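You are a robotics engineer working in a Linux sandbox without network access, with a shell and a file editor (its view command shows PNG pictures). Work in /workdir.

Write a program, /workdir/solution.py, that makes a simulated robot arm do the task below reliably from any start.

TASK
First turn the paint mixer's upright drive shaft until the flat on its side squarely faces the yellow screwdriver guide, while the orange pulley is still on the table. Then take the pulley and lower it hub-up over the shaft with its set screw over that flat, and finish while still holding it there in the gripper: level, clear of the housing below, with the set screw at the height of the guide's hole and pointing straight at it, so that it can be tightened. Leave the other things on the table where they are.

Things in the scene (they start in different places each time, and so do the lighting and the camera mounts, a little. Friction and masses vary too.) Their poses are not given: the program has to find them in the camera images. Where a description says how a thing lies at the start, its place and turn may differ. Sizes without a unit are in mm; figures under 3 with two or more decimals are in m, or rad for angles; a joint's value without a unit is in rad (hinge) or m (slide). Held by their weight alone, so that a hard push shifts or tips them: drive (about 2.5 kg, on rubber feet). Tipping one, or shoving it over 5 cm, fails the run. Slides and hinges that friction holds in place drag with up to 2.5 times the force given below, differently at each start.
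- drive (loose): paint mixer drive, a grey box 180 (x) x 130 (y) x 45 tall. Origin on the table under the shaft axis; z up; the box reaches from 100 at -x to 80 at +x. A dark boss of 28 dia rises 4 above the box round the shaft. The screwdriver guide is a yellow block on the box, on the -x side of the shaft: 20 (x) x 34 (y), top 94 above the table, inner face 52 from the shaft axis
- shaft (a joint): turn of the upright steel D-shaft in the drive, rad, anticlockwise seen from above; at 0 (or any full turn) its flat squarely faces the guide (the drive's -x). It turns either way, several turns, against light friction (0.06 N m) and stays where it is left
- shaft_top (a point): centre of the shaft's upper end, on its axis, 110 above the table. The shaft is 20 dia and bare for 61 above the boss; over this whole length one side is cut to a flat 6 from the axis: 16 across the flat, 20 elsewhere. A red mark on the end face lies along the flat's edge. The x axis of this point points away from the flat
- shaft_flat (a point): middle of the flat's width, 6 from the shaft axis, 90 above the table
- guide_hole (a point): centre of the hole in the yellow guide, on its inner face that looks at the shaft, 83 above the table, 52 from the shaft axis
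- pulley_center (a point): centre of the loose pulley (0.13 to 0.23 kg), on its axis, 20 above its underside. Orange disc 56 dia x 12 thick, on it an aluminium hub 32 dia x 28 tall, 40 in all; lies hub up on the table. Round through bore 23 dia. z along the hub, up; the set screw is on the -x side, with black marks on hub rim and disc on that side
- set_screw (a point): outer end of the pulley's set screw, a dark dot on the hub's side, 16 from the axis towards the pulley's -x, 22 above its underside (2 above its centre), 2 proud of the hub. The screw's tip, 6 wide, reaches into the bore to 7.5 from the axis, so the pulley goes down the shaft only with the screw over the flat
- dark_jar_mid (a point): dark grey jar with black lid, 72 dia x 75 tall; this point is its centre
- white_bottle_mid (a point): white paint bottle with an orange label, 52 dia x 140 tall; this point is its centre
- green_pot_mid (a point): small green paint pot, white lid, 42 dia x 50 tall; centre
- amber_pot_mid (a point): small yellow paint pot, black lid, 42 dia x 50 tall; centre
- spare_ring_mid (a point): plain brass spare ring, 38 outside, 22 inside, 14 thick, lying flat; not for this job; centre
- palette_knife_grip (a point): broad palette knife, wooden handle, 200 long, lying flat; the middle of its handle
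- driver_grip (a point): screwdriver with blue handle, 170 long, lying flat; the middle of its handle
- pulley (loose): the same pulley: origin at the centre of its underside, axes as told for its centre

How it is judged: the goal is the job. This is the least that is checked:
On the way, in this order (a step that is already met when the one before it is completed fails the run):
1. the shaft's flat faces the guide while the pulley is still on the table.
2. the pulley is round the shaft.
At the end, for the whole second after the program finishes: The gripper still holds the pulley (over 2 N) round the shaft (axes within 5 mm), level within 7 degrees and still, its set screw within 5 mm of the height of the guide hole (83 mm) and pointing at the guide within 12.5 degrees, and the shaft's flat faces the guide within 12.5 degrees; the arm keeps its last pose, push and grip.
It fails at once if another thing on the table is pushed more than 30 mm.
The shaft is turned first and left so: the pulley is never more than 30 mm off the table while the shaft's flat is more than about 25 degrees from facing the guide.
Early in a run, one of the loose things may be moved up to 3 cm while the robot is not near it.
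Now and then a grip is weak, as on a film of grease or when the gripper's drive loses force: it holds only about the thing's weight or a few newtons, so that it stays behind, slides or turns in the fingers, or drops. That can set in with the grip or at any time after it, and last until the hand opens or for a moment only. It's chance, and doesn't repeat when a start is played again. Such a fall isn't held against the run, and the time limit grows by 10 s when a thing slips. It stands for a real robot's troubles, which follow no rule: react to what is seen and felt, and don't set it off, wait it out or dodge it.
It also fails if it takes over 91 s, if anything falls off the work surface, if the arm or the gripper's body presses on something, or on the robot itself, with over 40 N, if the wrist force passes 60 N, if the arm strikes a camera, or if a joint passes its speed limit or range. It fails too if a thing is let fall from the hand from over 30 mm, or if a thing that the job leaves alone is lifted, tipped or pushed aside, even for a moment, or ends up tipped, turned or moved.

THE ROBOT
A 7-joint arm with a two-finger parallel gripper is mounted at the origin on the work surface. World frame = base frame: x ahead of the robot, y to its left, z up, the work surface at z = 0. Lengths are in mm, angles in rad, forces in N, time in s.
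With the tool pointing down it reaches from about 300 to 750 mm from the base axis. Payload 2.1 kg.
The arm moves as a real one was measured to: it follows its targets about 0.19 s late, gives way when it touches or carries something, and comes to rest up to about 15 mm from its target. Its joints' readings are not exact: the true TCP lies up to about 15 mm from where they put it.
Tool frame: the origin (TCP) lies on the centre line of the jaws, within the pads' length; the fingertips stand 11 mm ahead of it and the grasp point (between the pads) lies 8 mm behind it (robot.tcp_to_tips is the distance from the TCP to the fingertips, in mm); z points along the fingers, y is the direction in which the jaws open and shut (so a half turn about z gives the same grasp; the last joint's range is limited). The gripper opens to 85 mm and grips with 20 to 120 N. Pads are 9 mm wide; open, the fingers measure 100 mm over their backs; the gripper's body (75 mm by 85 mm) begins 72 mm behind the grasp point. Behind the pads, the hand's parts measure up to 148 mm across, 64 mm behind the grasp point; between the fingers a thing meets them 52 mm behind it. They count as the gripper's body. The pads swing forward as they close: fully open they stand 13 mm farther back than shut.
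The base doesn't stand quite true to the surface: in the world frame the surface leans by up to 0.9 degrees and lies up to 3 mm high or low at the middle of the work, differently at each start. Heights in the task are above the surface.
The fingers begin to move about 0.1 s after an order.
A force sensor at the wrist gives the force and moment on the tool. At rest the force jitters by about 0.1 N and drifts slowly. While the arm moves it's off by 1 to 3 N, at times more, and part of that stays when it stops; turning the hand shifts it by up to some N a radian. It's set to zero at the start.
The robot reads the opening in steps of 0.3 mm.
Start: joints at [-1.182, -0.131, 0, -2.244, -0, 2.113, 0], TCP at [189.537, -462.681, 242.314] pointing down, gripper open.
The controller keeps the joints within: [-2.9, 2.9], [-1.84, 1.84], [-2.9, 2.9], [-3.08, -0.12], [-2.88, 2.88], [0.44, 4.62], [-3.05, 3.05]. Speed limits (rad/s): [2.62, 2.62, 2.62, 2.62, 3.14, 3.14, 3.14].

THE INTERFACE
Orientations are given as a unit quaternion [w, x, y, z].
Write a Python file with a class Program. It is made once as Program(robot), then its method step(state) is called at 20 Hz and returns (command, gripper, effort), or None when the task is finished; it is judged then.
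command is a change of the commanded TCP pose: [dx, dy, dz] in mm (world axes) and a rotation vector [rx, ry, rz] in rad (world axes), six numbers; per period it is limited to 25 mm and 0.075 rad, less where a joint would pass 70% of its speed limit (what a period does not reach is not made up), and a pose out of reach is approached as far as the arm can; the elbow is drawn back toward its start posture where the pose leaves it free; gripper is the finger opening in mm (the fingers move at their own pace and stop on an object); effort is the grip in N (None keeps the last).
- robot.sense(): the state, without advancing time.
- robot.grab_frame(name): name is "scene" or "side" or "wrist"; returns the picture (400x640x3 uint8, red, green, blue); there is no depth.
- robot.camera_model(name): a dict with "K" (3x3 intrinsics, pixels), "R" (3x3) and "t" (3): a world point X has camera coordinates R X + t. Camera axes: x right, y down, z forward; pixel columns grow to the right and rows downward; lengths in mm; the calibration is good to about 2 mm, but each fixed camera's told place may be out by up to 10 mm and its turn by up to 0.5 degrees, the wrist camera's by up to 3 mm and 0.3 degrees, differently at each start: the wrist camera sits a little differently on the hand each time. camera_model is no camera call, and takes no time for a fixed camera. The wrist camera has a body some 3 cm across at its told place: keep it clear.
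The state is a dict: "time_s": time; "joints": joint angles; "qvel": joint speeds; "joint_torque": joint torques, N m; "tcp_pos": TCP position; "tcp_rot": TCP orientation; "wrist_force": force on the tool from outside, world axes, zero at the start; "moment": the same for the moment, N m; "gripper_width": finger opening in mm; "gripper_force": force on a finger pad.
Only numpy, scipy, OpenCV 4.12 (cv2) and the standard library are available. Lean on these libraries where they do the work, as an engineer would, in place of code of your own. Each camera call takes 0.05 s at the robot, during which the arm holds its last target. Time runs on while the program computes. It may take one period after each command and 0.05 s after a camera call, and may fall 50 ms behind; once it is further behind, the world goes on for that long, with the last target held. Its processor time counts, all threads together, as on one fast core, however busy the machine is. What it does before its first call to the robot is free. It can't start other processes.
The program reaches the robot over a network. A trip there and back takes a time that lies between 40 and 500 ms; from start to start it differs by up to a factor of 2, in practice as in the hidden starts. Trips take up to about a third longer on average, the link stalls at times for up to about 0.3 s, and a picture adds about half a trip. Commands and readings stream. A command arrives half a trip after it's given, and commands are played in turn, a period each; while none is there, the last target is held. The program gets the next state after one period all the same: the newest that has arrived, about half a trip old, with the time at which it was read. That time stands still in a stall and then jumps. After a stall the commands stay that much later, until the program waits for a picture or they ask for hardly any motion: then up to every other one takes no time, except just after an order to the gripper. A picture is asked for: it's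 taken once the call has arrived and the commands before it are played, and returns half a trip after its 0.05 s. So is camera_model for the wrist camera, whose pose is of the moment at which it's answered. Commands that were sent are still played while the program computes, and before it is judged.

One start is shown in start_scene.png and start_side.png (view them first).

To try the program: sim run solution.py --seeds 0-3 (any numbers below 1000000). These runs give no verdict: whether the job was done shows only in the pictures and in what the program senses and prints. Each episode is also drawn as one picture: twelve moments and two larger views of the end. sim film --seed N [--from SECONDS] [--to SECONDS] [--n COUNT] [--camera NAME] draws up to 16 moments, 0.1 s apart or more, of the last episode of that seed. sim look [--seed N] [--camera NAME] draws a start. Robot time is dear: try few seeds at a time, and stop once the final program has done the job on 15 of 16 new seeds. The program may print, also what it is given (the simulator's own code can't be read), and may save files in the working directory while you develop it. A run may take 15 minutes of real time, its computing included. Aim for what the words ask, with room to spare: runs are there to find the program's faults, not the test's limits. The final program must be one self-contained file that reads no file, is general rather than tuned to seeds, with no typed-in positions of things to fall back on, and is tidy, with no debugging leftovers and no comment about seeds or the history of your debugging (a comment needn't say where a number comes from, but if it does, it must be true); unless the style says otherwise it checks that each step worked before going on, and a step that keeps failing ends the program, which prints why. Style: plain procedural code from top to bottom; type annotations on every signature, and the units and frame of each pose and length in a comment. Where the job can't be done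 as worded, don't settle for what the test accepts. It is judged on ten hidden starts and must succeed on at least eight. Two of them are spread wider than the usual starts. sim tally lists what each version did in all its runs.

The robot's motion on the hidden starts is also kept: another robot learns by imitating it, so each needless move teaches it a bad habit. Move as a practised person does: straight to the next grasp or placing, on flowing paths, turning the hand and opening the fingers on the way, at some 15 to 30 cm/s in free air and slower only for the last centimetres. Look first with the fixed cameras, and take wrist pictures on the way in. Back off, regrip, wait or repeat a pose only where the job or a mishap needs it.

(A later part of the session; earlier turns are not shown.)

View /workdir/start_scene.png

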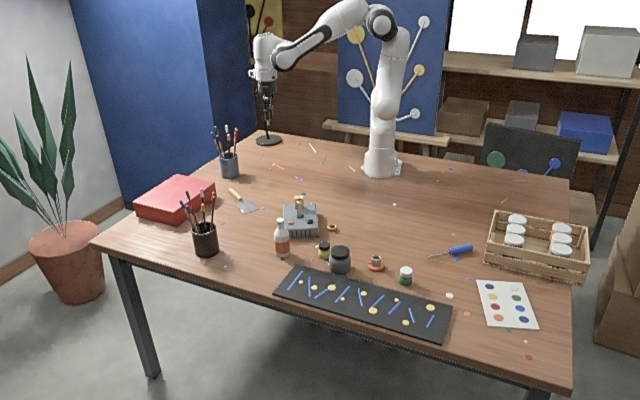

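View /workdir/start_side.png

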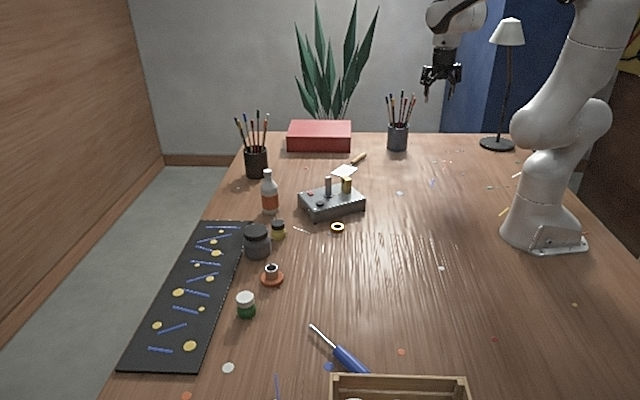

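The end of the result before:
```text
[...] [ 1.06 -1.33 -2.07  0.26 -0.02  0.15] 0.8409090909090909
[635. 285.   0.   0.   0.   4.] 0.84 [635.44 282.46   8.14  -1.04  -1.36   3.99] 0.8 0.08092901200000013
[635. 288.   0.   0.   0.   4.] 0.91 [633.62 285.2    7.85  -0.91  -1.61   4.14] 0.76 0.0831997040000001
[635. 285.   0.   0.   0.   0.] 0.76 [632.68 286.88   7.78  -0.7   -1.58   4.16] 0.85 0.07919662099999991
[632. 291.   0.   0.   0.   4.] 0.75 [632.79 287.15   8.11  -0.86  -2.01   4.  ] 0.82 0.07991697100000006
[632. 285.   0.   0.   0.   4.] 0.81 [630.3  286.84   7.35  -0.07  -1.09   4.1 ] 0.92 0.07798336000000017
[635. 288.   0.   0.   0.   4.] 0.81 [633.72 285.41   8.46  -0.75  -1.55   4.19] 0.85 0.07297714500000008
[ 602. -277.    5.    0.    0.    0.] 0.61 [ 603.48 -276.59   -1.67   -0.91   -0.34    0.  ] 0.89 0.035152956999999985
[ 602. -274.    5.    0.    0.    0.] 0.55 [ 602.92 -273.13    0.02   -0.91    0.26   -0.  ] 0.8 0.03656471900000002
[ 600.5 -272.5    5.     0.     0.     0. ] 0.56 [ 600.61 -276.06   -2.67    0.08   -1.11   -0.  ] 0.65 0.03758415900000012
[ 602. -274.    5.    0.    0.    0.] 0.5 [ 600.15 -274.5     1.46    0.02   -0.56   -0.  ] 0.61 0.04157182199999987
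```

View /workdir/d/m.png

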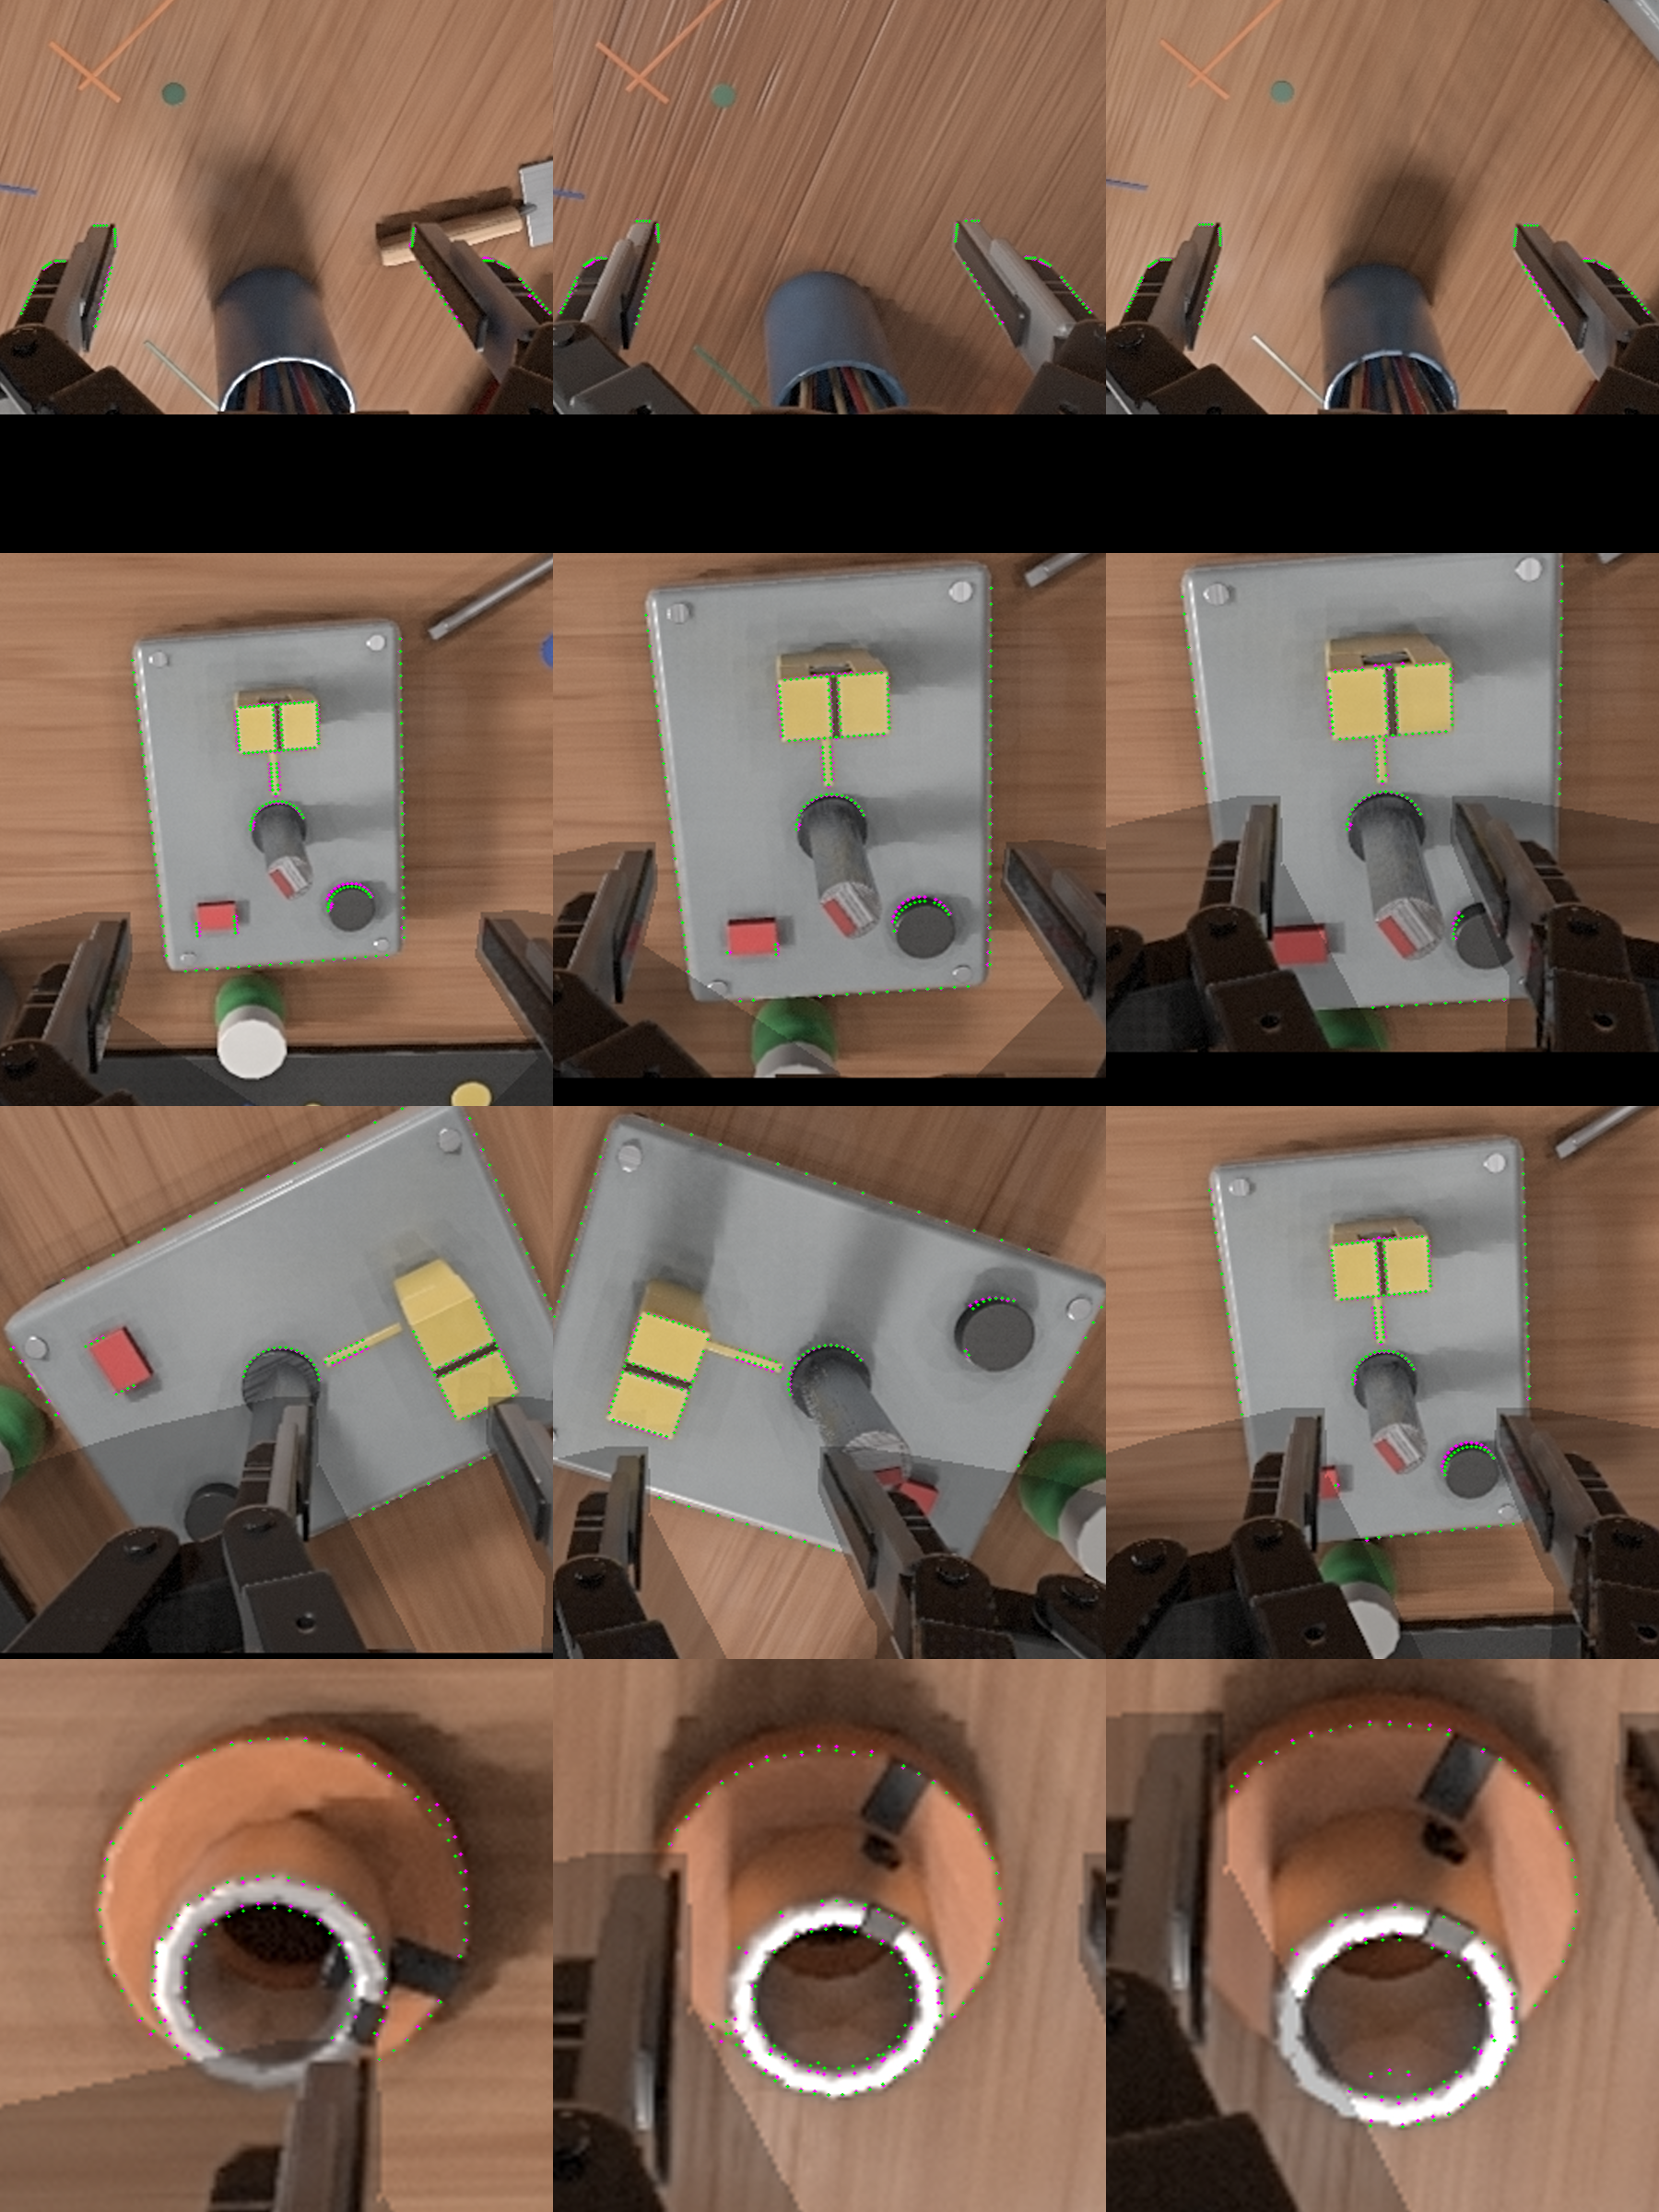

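```bash
cd /workdir; python3 - <<'E'
s=open('vis.py').read()
s='''"""Turn the mixer's shaft until its flat faces the guide, then hold the pulley on it, ready to be tightened.

Lengths are in mm, angles in rad, forces in N and times in s. "World" is the base frame as the joint
readings give it, which is a centimetre or two out. So the fixed cameras only say where to go, and every
grasp and the placing are aimed from a wrist picture taken just above the spot.
"""
'''+s.replace("from dataclasses import dataclass, field","from dataclasses import dataclass, field, replace\nfrom typing import Any")
s=s.replace('''    rgb: Array
''','''    lab: Array         # the picture in L, a, b
    colours: Array     # its colour maps
''')
s=s.replace('''def box(x0''','''def make_view(rgb: Array, intrinsics: Array, camera: Array, clear: Array | None = None) -> View:
    """View from a picture and its camera's pose (world, mm)."""
    lab = cv2.GaussianBlur(cv2.cvtColor(rgb.astype(np.float32) / 255, cv2.COLOR_RGB2Lab), (0, 0), 0.7)
    return View(lab, colour_maps(rgb), intrinsics, camera, np.ones_like(lab[..., 0]) if clear is None else clear)


def box(x0''')
s=s.replace("colour_maps(view.rgb)[","view.colours[")
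s=s.replace("    lab = cv2.GaussianBlur(cv2.cvtColor(view.rgb.astype(np.float32) / 255, cv2.COLOR_RGB2Lab), (0, 0), 0.7)\n\n","")
s=s.replace("view: View, lab: Array, model","view: View, model").replace("find_edges(view, lab,","find_edges(view,").replace("np.mean([sample(lab, lines + k * along[:, None]) for k in (-1, 0, 1)], axis=0), 0.5, axis=1)","sum(sample(view.lab, lines + k * along[:, None]) for k in (-1, 0, 1)) / 3, 0.5, axis=1)")
s=s.replace('''        return np.r_[np.sum((project(view, apply(moved(step), points)) - pixels) * normals, axis=1), step]
''','''        return np.sum((project(view, apply(moved(step), points)) - pixels) * normals, axis=1)

    def cost(step: Array, scale: float) -> Array:
        gaps = misfit(step)  # a Cauchy loss on the edges, a plain square on the guess
        return np.r_[np.sign(gaps) * scale * np.sqrt(np.log1p((gaps / scale) ** 2)), step]
''')
s=s.replace('''        fit = least_squares(misfit, solution, loss="cauchy", f_scale=span / 4, max_nfev=12, ftol=1e-4)
        solution, share = fit.x, np.sum(np.abs(fit.fun[:-6]) < 1.0) / shown
''','''        solution = least_squares(cost, solution, args=(span / 4,), method="lm", max_nfev=60, ftol=1e-3).x
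        share = np.sum(np.abs(misfit(solution)) < 1.0) / shown
''')
s=s.replace('''BOTTLE_SKETCH =''','''MARKED_PULLEY_SKETCH = Sketch([0, 1], [
    *PULLEY_SKETCH.prisms[:2],
    (box(-27, -18, -3.5, 3.5), DISC_TOP, DISC_TOP, (-1.5, -1)),
    *PULLEY_SKETCH.prisms[2:],
    (box(-15.5, -12, -3, 3), HUB_TOP, HUB_TOP, (-1, -1.5))], 20, 34)
SHAFT_SKETCH = Sketch([4], [(box(-6, -2, -7, 7), SHAFT_TOP, SHAFT_TOP, (1.5,))], SHAFT_TOP, 10)
BOTTLE_SKETCH =''')
s=s.replace('''PULLEY_EDGES =''','''SHAFT_EDGES = edges(box(-6, -2, -7, 7), 0, OFF_RED, spacing=0.8)  # origin on the shaft's top
PULLEY_EDGES =''')
s=s[:s.index('def hand_mask')]+'''def hand_mask(intrinsics: Array, mount: Array, opening: float) -> Array:
    """1 in the wrist picture's pixels that the fingers, `opening` mm apart, leave clear."""
    view = View(np.zeros(0), np.zeros(0), intrinsics, mount, np.ones((400, 640), np.float32))
    tip = np.array([0, opening / 2, 11 - 15 * (opening / 85) ** 2.5])  # tool frame, mm, as are the parts
    finger = tip + [(-5.5, -1, 0.5), (5.5, -1, 0.5), (-5.5, 9, 0), (-8, 15, -23), (5.5, -1, -46), (-8, 16, -55)]
    links = np.vstack([tip + [(-21, -1, -65), (-21, 5, -62), (-21, 20, -62), (-21, 45, -80)],
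                       [(-5, 12, -95), (-5, 75, -95)]])
    for part in (finger, links):
        for side in (1, -1):
            cv2.fillConvexPoly(view.clear, cv2.convexHull(np.int32(project(view, part * (1, side, 1)))), 0)
    return view.clear


def without_pulley(view: View, pulley: Array) -> View:
    """The view with the pixels masked that a pulley at this pose (world, mm) hides."""
    hull = np.vstack([np.insert(circle(r), 2, z, axis=1) for r, z in ((30, 0), (30, DISC_TOP), (18, HUB_TOP))])
    pixels = cv2.convexHull(np.int32(project(view, apply(pulley, hull))))
    return replace(view, clear=cv2.fillConvexPoly(view.clear.copy(), pixels, 0))


def seen_from(view: View, pose: Array) -> View:
    """The view with its camera's pose given in the frame of `pose` (world, mm)."""
    return replace(view, camera=np.linalg.inv(pose) @ view.camera)


# ---------------------------------------------------------------- measuring the things

class Failure(Exception):
    """A step that can't be done; its text says why."""


def survey(robot: Any) -> tuple[Array, list[Array], Array]:
    """Rough poses (world, mm) from the fixed cameras: the drive, likely places of the pulley, the tall bottle."""
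    views = []
    for name in ("scene", "side"):
        model = robot.camera_model(name)
        camera = np.linalg.inv(make_pose(model["t"], model["R"]))
        views.append(make_view(robot.grab_frame(name), model["K"], camera))
    middle = np.array([540.0, 0, 0])  # of the table within the arm's reach, world, mm
    drive, score = search(views, DRIVE_SKETCH, middle, (1, 2), 25, 10, np.radians(np.arange(-180, 180, 15)))[0]
    if score < 0.3:
        raise Failure("the fixed cameras don't show the drive")
    bottle = search(views, BOTTLE_SKETCH, middle + (50, 0, 0), (3, 4), 19, 6, NO_TURN)[0][0]
    places = search(views, PULLEY_SKETCH, middle, (4, 7), 21, 3, NO_TURN, count=4)
    # The bottle's orange label passes for the pulley, so a match there is tried last.
    places.sort(key=lambda place: bool(np.linalg.norm(place[0][:2, 3] - bottle[:2, 3]) < 55))
    return drive, [pose for pose, _ in places], bottle


def measure_drive(view: View, guess: Array, rough: bool) -> Array | None:
    """The drive's pose (world, mm) from a wrist view; a rough guess may be some 6 cm off, any other 1 cm."""
    if rough:
        guess = guess @ search([seen_from(view, guess)], DRIVE_SKETCH, np.zeros(3), (1, 1), 17, 4,
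                               np.radians(np.arange(-30, 31, 5)))[0][0]
    for spans in ((9, 5, 3, 2), (16, 9, 5, 3, 2)):
        drive, share = fit_edges(view, DRIVE_EDGES, guess, (8, 8, 8, 0.015, 0.015, 0.1), spans)
        if share > 0.5:
            return drive
    return None


def measure_flat(view: View, drive: Array) -> float | None:
    """Turn of the shaft in the drive (pose in world, mm), rad: 0 when its flat faces the guide."""
    local = seen_from(view, drive)
    turned, score = search([local], SHAFT_SKETCH, np.zeros(3), (1, 1), 3, 0.7, np.radians(np.arange(-180, 180, 6)))[0]
    if score < 0.45:
        return None
    top, _ = fit_edges(local, SHAFT_EDGES, turned @ shift(0, 0, SHAFT_TOP), (1, 1, 1, 1e-4, 1e-4, 0.2), (2, 2))
    return yaw_of(top)


def measure_pulley(view: View, guesses: list[Array], doubt: tuple[float, ...]) -> Array | None:
    """The pulley's pose (world, mm) from a wrist view, fitted from the first of the guesses that leads to it."""
    for guess in guesses:
        pulley, share = fit_edges(view, PULLEY_EDGES, guess, (*doubt, 1e-6), (7, 4, 2, 2))
        if share > 0.55:
            local, centre = seen_from(view, pulley), np.zeros(3)
            for yaws in (np.arange(-180, 180, 8), np.arange(-6, 7, 1.5)):
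                turn = search([local], MARKED_PULLEY_SKETCH, centre, (1, 1), 0, 0.8, np.radians(yaws))[0][0]
                pulley, local = pulley @ turn, seen_from(local, turn)
            return pulley
    return None


def find_pulley(view: View, near: Array, reach: float) -> Array | None:
    """The pose (world, mm) of a pulley that stands within `reach` mm of the pose `near`, at about its height."""
    tiles = int(np.ceil(reach / 50))
    places = search([seen_from(view, near)], PULLEY_SKETCH, np.zeros(3), (tiles, tiles), int(reach / tiles / 1.5), 1.5,
                    NO_TURN, count=2)
    return measure_pulley(view, [near @ pose for pose, score in places if score > 0.35], (8, 8, 8, 0.01, 0.01))
'''
s=s.replace("DISC_TOP, SET_SCREW, HUB_TOP = 12.0, 22.0, 40.0\n","DISC_TOP, SET_SCREW, HUB_TOP = 12.0, 22.0, 40.0\nNO_TURN = np.zeros(1)\n")
open('vis.py','w').write(s)
E
cat > mot.py <<'E'


# ---------------------------------------------------------------- moving the arm

PERIOD = 0.05                       # s
FAST, TURN_RATE = 290.0, 1.42       # in free air: mm/s, rad/s
YAW_RANGE = 2.8                     # of the hand, either way from pointing away from the base, rad
GRIP = 70.0                         # N
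POINT_DOWN = make_pose(np.zeros(3), np.diag([1.0, -1.0, -1.0]))

Order = tuple[Array, float, float]


@dataclass
class Arm:
    """What the program knows of the arm. Poses and offsets are in the world frame, mm."""
    robot: Any
    state: dict[str, Any]
    sent: Array                     # the TCP pose last commanded
    aim: Array                      # where the TCP is meant to be
    opening: float = 85.0           # mm
    speed: float = 0.0              # of the TCP, mm/s
    fresh: bool = True              # whether the state is newer than the one before
    trail: list[Array] = field(default_factory=list)                # the last aimed positions
    offset: Array = field(default_factory=lambda: np.zeros(3))      # command less aim: makes up for friction and sag
    intrinsics: Array = field(default_factory=lambda: np.eye(3))    # of the wrist camera, pixels
    mount: Array = field(default_factory=lambda: np.eye(4))         # its pose in the tool frame


def tcp_pose(state: dict[str, Any]) -> Array:
    """The TCP's pose as read, world, mm."""
    return make_pose(state["tcp_pos"], Rotation.from_quat(state["tcp_rot"], scalar_first=True).as_matrix())


def hand_yaw(pose: Array) -> float:
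    """Turn of a TCP pose (world) from pointing away from the base, rad: about minus the last joint's angle."""
    return wrap(yaw_of(pose) - np.arctan2(pose[1, 3], pose[0, 3]))


def hand_at(thing: Array, x: float, y: float, z: float, yaw: float = 0.0) -> Array:
    """TCP pose (world) pointing down at (x, y, z) mm in a thing's frame, turned by yaw or as near as it can be."""
    place = thing @ shift(x, y, z, yaw)
    return place @ shift(0, 0, 0, np.clip(hand_yaw(place), -YAW_RANGE, YAW_RANGE) - hand_yaw(place)) @ POINT_DOWN


def note_state(arm: Arm, state: dict[str, Any]) -> None:
    """Take in a new reading."""
    elapsed = state["time_s"] - arm.state["time_s"]
    arm.fresh = elapsed > 0.01
    if arm.fresh:
        arm.speed = float(np.linalg.norm(state["tcp_pos"] - arm.state["tcp_pos"]) / elapsed)
        arm.state = state


def tick(arm: Arm, aim: Array, gain: float | Array = 0.0) -> Generator[Order, None, None]:
    """One period towards `aim` (world, mm), working off the TCP's error at `gain` per s (per world axis)."""
    arm.aim = aim
    arm.trail = (arm.trail or [aim[:3, 3]] * 9)[1:] + [aim[:3, 3]]
    if arm.fresh:
        expected = np.mean(arm.trail[:5], axis=0)  # the readings follow the commands about 0.3 s late
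        arm.offset = np.clip(arm.offset + gain * PERIOD * np.clip(expected - arm.state["tcp_pos"], -4, 4), -20, 20)
    command = make_pose(aim[:3, 3] + arm.offset, aim[:3, :3])
    turn = Rotation.from_matrix(command[:3, :3] @ arm.sent[:3, :3].T).as_rotvec()
    step, arm.sent = np.r_[command[:3, 3] - arm.sent[:3, 3], turn], command
    yield step, arm.opening, GRIP


def plan(start: Array, goal: Array, speed: float, via: list[Array], brake: float) -> list[Array]:
    """TCP poses (world, mm), one a period, on a curve drawn towards the `via` points, braking for `brake` s."""
    u = np.linspace(0, 1, 60)[:, None]
    curve = [point + 0 * u for point in (start[:3, 3], *via, goal[:3, 3])]
    while len(curve) > 1:
        curve = [a + u * (b - a) for a, b in zip(curve, curve[1:])]
    length = np.r_[0, np.cumsum(np.linalg.norm(np.diff(curve[0], axis=0), axis=1) + 1e-6)]
    # The hand turns the way that keeps its last joint in range, which may be the long way round.
    heading = [np.arctan2(pose[1, 3], pose[0, 3]) + hand_yaw(pose) for pose in (start, goal)]
    yaw = heading[1] - heading[0]
    tilt = Rotation.from_matrix(goal[:3, :3] @ (shift(0, 0, 0, yaw) @ start)[:3, :3].T).as_rotvec()
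    count = int(max(length[-1] / speed, np.hypot(yaw, np.linalg.norm(tilt)) / TURN_RATE, 0.15) / PERIOD) + 1
    ramp = np.hanning(int(brake / PERIOD) + 2)[1:-1]
    progress = np.cumsum(np.convolve(np.ones(count), ramp)) / (count * ramp.sum())
    return [make_pose([np.interp(s * length[-1], length, axis) for axis in curve[0].T],
                      Rotation.from_rotvec(s * tilt).as_matrix() @ (shift(0, 0, 0, s * yaw) @ start)[:3, :3])
            for s in progress]


def move(arm: Arm, goal: Array, speed: float = FAST, via: tuple[Array, ...] = (), brake: float = 0.6,
         gain: float | Array = 0.0) -> Generator[Order, None, None]:
    """Move the TCP to `goal` (world, mm) at up to `speed` mm/s."""
    for pose in plan(arm.aim, goal, speed, list(via), brake):
        yield from tick(arm, pose, gain)


def settle(arm: Arm, tolerance: float, patience: float = 1.5) -> Generator[Order, None, None]:
    """Let the TCP come to within `tolerance` mm of its aim, for at most `patience` s."""
    for _ in range(int(patience / PERIOD)):
        if np.linalg.norm(arm.state["tcp_pos"] - arm.aim[:3, 3]) < tolerance and arm.speed < 12:
            return
        yield from tick(arm, arm.aim, 2.0)


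def set_fingers(arm: Arm, opening: float) -> Generator[Order, None, None]:
    """Move the fingers to `opening` mm, or until they stop on something."""
    arm.opening, widths = opening, []
    for i in range(30):
        yield from tick(arm, arm.aim)
        if arm.fresh:
            widths.append(arm.state["gripper_width"])
        stopped = len(widths) > 3 and np.ptp(widths[-3:]) < 0.4 and (np.ptp(widths) > 2 or i > 16)
        if stopped or abs(arm.state["gripper_width"] - opening) < 3:
            return


def look(arm: Arm) -> View:
    """Take a wrist picture."""
    before = arm.state
    rgb = arm.robot.grab_frame("wrist")
    note_state(arm, arm.robot.sense())
    tcp = tcp_pose(arm.state)
    # The picture is about 0.07 s older than the reading that follows it.
    tcp[:3, 3] += (before["tcp_pos"] - tcp[:3, 3]) * 0.07 / max(arm.state["time_s"] - before["time_s"], 0.1) * 0.6
    return make_view(rgb, arm.intrinsics, tcp @ arm.mount, hand_mask(arm.intrinsics, arm.mount, arm.state["gripper_width"]))


def look_closely(arm: Arm) -> Generator[Order, None, View]:
    """Take a wrist picture as soon as the hand is all but still, and aim on from where it really is."""
    for _ in range(20):
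        if arm.fresh and arm.speed < 14 and np.abs(arm.state["qvel"][6]) < 0.1:
            break
        yield from tick(arm, arm.aim)
    view = look(arm)
    arm.aim = make_pose(arm.state["tcp_pos"], arm.aim[:3, :3])
    arm.offset, arm.trail = arm.sent[:3, 3] - arm.aim[:3, 3], []
    return view


def calibrate_wrist_camera(arm: Arm) -> None:
    """Correct the wrist camera's told place on the hand by where it sees the open fingers."""
    model = arm.robot.camera_model("wrist")
    arm.intrinsics = model["K"]
    told = np.linalg.inv(make_pose(model["t"], model["R"]) @ tcp_pose(arm.state))  # tool frame, mm
    view = make_view(arm.robot.grab_frame("wrist"), arm.intrinsics, told)
    fingers, share = fit_edges(view, FINGER_EDGES, np.eye(4), (3, 3, 2, 0.002, 0.002, 0.002), (12, 6, 3, 2))
    arm.mount = np.linalg.inv(fingers) @ told if share > 0.5 else told


# ---------------------------------------------------------------- the job

SIDEWAYS = np.array([2.5, 2.5, 0.0])  # gains for a descent, 1/s
TRIES = 4


def on_the_way(arm: Arm, thing: Array, height: float) -> Array:
    """A TCP pose (world) `height` mm above a thing, short of it, from which the fingers don't hide it."""
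    side = apply(np.linalg.inv(thing), arm.aim[:3, 3])[1]
    return hand_at(thing, 15, np.clip(0.25 * side, -70, 70), height)


def descend(arm: Arm, goal: Array, speed: float) -> Generator[Order, None, None]:
    """Line up over `goal` (world, mm) at once and come down on it."""
    via = goal[:3, 3] + (0, 0, 0.8 * (arm.aim[2, 3] - goal[2, 3]))
    yield from move(arm, goal, speed, (via, via), 0.4, SIDEWAYS)
    yield from settle(arm, 1.8, 0.8)


def shaft_grasp(drive: Array, turn: float, side: float, height: float) -> Array:
    """TCP pose (world, mm) with the jaws across the flat of the shaft at `turn` rad; `side` is +-1."""
    return hand_at(drive @ shift(0, 0, 0, turn), 2, 0, height, side * np.pi / 2)


def look_at_shaft(arm: Arm, drive: Array, rough: bool) -> Generator[Order, None, tuple[Array, float]]:
    """The drive's pose (world, mm) and the shaft's turn (rad), from here or else from a clearer place."""
    for attempt in range(TRIES):
        view = look(arm) if rough and attempt == 0 else (yield from look_closely(arm))
        found = measure_drive(view, drive, rough or attempt > 0)
        turn = None if found is None else measure_flat(view, found)
        if turn is not None:
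            return found, turn
        drive = drive if found is None else found
        clearer = hand_at(drive, 25, 0, SHAFT_TOP + 70 + 30 * attempt, 0.4 * (attempt - 1))
        yield from move(arm, clearer, via=(arm.aim[:3, 3] + (0, 0, 50),))
    raise Failure("the wrist camera doesn't show the drive and the mark on its shaft")


def turn_shaft(arm: Arm, drive: Array) -> Generator[Order, None, Array]:
    """Turn the shaft's flat to the guide. Takes the drive's rough pose, returns its measured one (world, mm)."""
    above, on = SHAFT_TOP + 35, SHAFT_TOP - 9  # TCP heights over the table, mm
    yield from move(arm, on_the_way(arm, drive, SHAFT_TOP + 115))
    drive, turn = yield from look_at_shaft(arm, drive, True)
    for _ in range(TRIES):
        side = -np.sign(turn)
        arm.opening = 42.0
        if arm.aim[2, 3] > drive[2, 3] + SHAFT_TOP + 20:
            goal = shaft_grasp(drive, turn, side, above)
            yield from move(arm, goal, via=(goal[:3, 3] + (0, 0, 40),))
            drive, seen = yield from look_at_shaft(arm, drive, False)
            turn += wrap(seen - turn)
        yield from descend(arm, shaft_grasp(drive, turn, side, on), 70)
        yield from set_fingers(arm, 0.0)
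        if 14 < arm.state["gripper_width"] < 21:
            yield from move(arm, shaft_grasp(drive, side * 0.02, side, on), brake=0.35, gain=1.0)
            for _ in range(4):
                yield from tick(arm, arm.aim, 1.0)
        yield from set_fingers(arm, 42.0)
        drive, turn = yield from look_at_shaft(arm, drive, False)
        if abs(turn) < np.radians(5):
            return drive
        print(f"the flat is still {np.degrees(turn):.0f} degrees off")
    raise Failure("the shaft doesn't turn to face the guide")


def holding(arm: Arm) -> bool:
    """Whether the fingers are shut on something as wide as the hub."""
    return 29 < arm.state["gripper_width"] < 36


def pick_pulley(arm: Arm, pulley: Array) -> Generator[Order, None, Array | None]:
    """Grip the hub of the pulley seen at this pose (world, mm), with the set screw on the camera's side.

    Returns the pulley's pose in the tool frame (mm), or None if it isn't held.
    """
    arm.opening = 58.0
    goal = hand_at(pulley, 0, 0, HUB_TOP + 33)
    yield from move(arm, goal, via=(np.r_[goal[:2, 3], max(arm.aim[2, 3] - 20, goal[2, 3])],))
    pulley = find_pulley((yield from look_closely(arm)), pulley, 35)
    if pulley is None:
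        return None
    yield from descend(arm, hand_at(pulley, 0, 0, DISC_TOP + 15), 70)
    yield from set_fingers(arm, 0.0)
    held = np.linalg.inv(tcp_pose(arm.state)) @ pulley
    held[1, 3] = 0
    return held if holding(arm) else None


def run(arm: Arm) -> Generator[Order, None, None]:
    drive, places, bottle = survey(arm.robot)
    calibrate_wrist_camera(arm)
    drive = yield from turn_shaft(arm, drive)
    place = places[0]
    yield from move(arm, on_the_way(arm, place, 190), via=(arm.aim[:3, 3] + (0, 0, 110),) * 2)
    pulley = find_pulley(look(arm), place, 100)
    held = yield from pick_pulley(arm, pulley)
    print("held", held[:3, 3].round(1))
    goal = drive @ shift(0, 0, SHAFT_TOP + 22) @ np.linalg.inv(held)
    top = goal[2, 3] + 60
    yield from move(arm, goal, via=(np.r_[arm.aim[:2, 3], top],) * 2 + (np.r_[goal[:2, 3], top],))
    for z in (SHAFT_TOP - 10, GUIDE_HOLE - SET_SCREW, None):
        view = yield from look_closely(arm)
        tcp = view.camera @ np.linalg.inv(arm.mount)
        pulley = measure_pulley(view, [tcp @ held], (3, 3, 3, 0.02, 0.03))
        drive = measure_drive(without_pulley(view, pulley), drive, False)
        held = np.linalg.inv(tcp) @ pulley
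        rel = np.linalg.inv(drive) @ pulley
        print("held", held[:3, 3].round(1), "rel", rel[:3, 3].round(1), Rotation.from_matrix(rel[:3, :3]).as_euler("xyz", degrees=True).round(1))
        if z is None:
            break
        yield from descend(arm, drive @ shift(0, 0, z) @ np.linalg.inv(held), 30)


class Program:
    """Runs the job one period at a time."""

    def __init__(self, robot: Any) -> None:
        state = robot.sense()
        self.arm = Arm(robot, state, tcp_pose(state), tcp_pose(state))
        self.job = run(self.arm)

    def step(self, state: dict[str, Any]) -> Order | None:
        note_state(self.arm, state)
        try:
            return next(self.job, None)
        except Failure as failure:
            print(f"Stopped: {failure}.")
            return None
E
cat > wrap.py <<'E'


import pickle as _pk, time as _t, traceback as _tb, os as _os
_LOG={'st':[],'pics':[],'fits':[]}
_mv=make_view
def make_view(rgb,intrinsics,camera,clear=None):
    _LOG['pics'].append(dict(rgb=rgb,K=intrinsics,cam=camera,st=_A[0].state,mount=_A[0].mount,hand=clear is not None));return _mv(rgb,intrinsics,camera,clear)
_fe=fit_edges
def fit_edges(view,model,guess,*a,**k):
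    r=_fe(view,model,guess,*a,**k)
    name=[n for n,v in globals().items() if v is model][0]
    _LOG['fits'].append((len(_LOG['pics'])-1,name,guess,r[0],r[1],view.camera));return r
_A=[]
_P=Program
class Program(_P):
    def __init__(s,r): super().__init__(r);_A[:]=[s.arm];[v.clear() for v in _LOG.values()]
    def step(s,st):
        try:o=super().step(st)
        except Exception: print(_tb.format_exc()[-900:]);o=None
        _LOG['st'].append((st,s.arm.aim.copy(),s.arm.sent.copy(),s.arm.opening))
        if o is None or len(_LOG['st'])%100==0: _pk.dump(_LOG,open('d/last_SEED.pkl','wb'))
        return o
E
cat > go.sh <<'E'
#!/bin/bash
# dev runs with logging: go.sh seed...
[ -f mot.py ] && cat vis.py mot.py > solution.py
one(){ s=$1; (cat solution.py; sed "s/last_SEED/r$s/" wrap.py; [ -n "$X" ] && cat $X) > d/dev$s.py; sim run d/dev$s.py --seeds $s > d/o$s.txt 2>&1; }
for s in "$@"; do one $s; cat d/o$s.txt | grep -v '^1 run' ; done
E
chmod +x go.sh
cat > an.py <<'E'
import sys,pickle,solution as S
from dv import *
from kin import plot
def V(p):
    v=S.make_view(p['rgb'],p['K'],p['cam'],S.hand_mask(p['K'],p['mount'],p['st']['gripper_width']) if p['hand'] else None);v.rgb=p['rgb'];return v
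def draw(v,model,pose,c,h,size=450):
    P,U,N,n=S.find_edges(v,model,pose,2);k=size/(2*h);c=np.round(c)
    im=(v.rgb*(.75+.25*v.clear[...,None])).astype('u1')
    Z=cv2.warpAffine(im,np.array([[k,0,size/2-k*c[0]],[0,k,size/2-k*c[1]]]),(size,size),flags=cv2.INTER_CUBIC)
    for p,u in zip(S.project(v,S.apply(pose,P)),U):
        cv2.circle(Z,tuple(np.int32(((u-c)*k+size/2)*16)),24,(255,0,255),-1,cv2.LINE_AA,4);cv2.circle(Z,tuple(np.int32(((p-c)*k+size/2)*16)),18,(0,255,0),-1,cv2.LINE_AA,4)
    return Z
if __name__=='__main__':
    L=pickle.load(open(f'd/r{sys.argv[1]}.pkl','rb'));I=[]
    for i,n,g,p,q,cam in L['fits']:
        P=L['pics'][i];v=V(P);v.camera=cam
        print(i,round(P['st']['time_s'],2),n,show(p),round(q,2),(p@(0,0,110,1))[:3] if n[0]=='D' else '')
        if n[0]=='F':continue
        z,h={'D':(45,150),'S':(0,35),'P':(20,70)}[n[0]]
        Z=draw(v,getattr(S,n),p,S.project(v,S.apply(p,np.array([-20*(n[0]=='D'),0,z]))),h);cv2.putText(Z,f'{i} {q:.2f}',(5,20),0,.7,(255,255,255),2);I.append(Z)
    tile(I,4)
    st=L['st'];t=[s[0]['time_s'] for s in st];pos=np.array([s[0]['tcp_pos'] for s in st]);aim=np.array([s[1][:3,3] for s in st]);sent=np.array([s[2][:3,3] for s in st])
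    rot=[Rotation.from_matrix(S.tcp_pose(s[0])[:3,:3]@s[1][:3,:3].T).as_rotvec(degrees=True).clip(-3,3) for s in st]
    sp=np.r_[0,np.linalg.norm(np.diff(pos,axis=0),axis=1)/np.maximum(np.diff(t),.03)]
    plot([('z',t,np.c_[pos[:,2],aim[:,2]]),('speed',t,sp),('err',t,(pos-aim).clip(-6,6)),('off',t,sent-aim),('rot',t,rot),('F',t,[s[0]['wrist_force'] for s in st]),('grip',t,[(s[0]['gripper_width'],s[0]['gripper_force']) for s in st]),('q7,q3',t,[s[0]['joints'][[6,2]] for s in st])],'d/m2.png',H=170)
E
./go.sh 0; python3 an.py 0
```

View /workdir/d/m.png

View /workdir/d/m2.png

```text
seed 0: ran (15.1 s, 0.52 s of it while the program computed)
  peaks (forces smoothed over 0.04 s; joint_speed as a share of its limit): {'wrist_N': 4.67, 'joint_speed': 0.3}
  printed:
    the flat is still 121 degrees off
    the flat is still 119 degrees off
    the flat is still 119 degrees off
    the flat is still 119 degrees off
    Stopped: the shaft doesn't turn to face the guide.
seed 0 drawn, picture: /workdir/pics/film_15_0.png
2 0.0 FINGER_EDGES [ 0.35 -1.28 -3.84 -0.   -0.01 -0.04] 0.82 
3 4.13 DRIVE_EDGES [632.48 284.41   4.59  -1.07  -1.04   4.24] 0.74 [630.33 286.32 114.55]
3 4.13 SHAFT_EDGES [  0.7    0.65 109.99   0.    -0.   119.55] 0.84 
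4 5.78 DRIVE_EDGES [633.09 285.58   7.01  -1.43  -1.85   4.23] 0.78 [629.35 288.05 116.92]
4 5.78 SHAFT_EDGES [  0.7    0.49 110.06   0.    -0.   118.81] 0.64 
5 8.63 DRIVE_EDGES [632.16 286.98   8.17  -1.21  -1.93   4.27] 0.78 [628.29 289.02 118.08]
5 8.63 SHAFT_EDGES [  0.92  -0.35 109.88   0.    -0.   121.24] 0.64 
6 10.77 DRIVE_EDGES [632.07 287.23   8.48  -1.15  -1.92   4.25] 0.79 [628.23 289.16 118.4 ]
6 10.77 SHAFT_EDGES [  0.75   0.11 109.96   0.    -0.   119.39] 0.7 
7 12.25 DRIVE_EDGES [632.   287.22   8.48  -1.14  -1.89   4.24] 0.79 [628.23 289.13 118.4 ]
7 12.25 SHAFT_EDGES [  0.64   0.02 109.91   0.    -0.   119.48] 0.68 
8 13.73 DRIVE_EDGES [631.95 287.29   8.47  -1.1   -1.85   4.25] 0.79 [628.26 289.12 118.4 ]
8 13.73 SHAFT_EDGES [  0.86  -0.04 110.01   0.    -0.   119.08] 0.75
```

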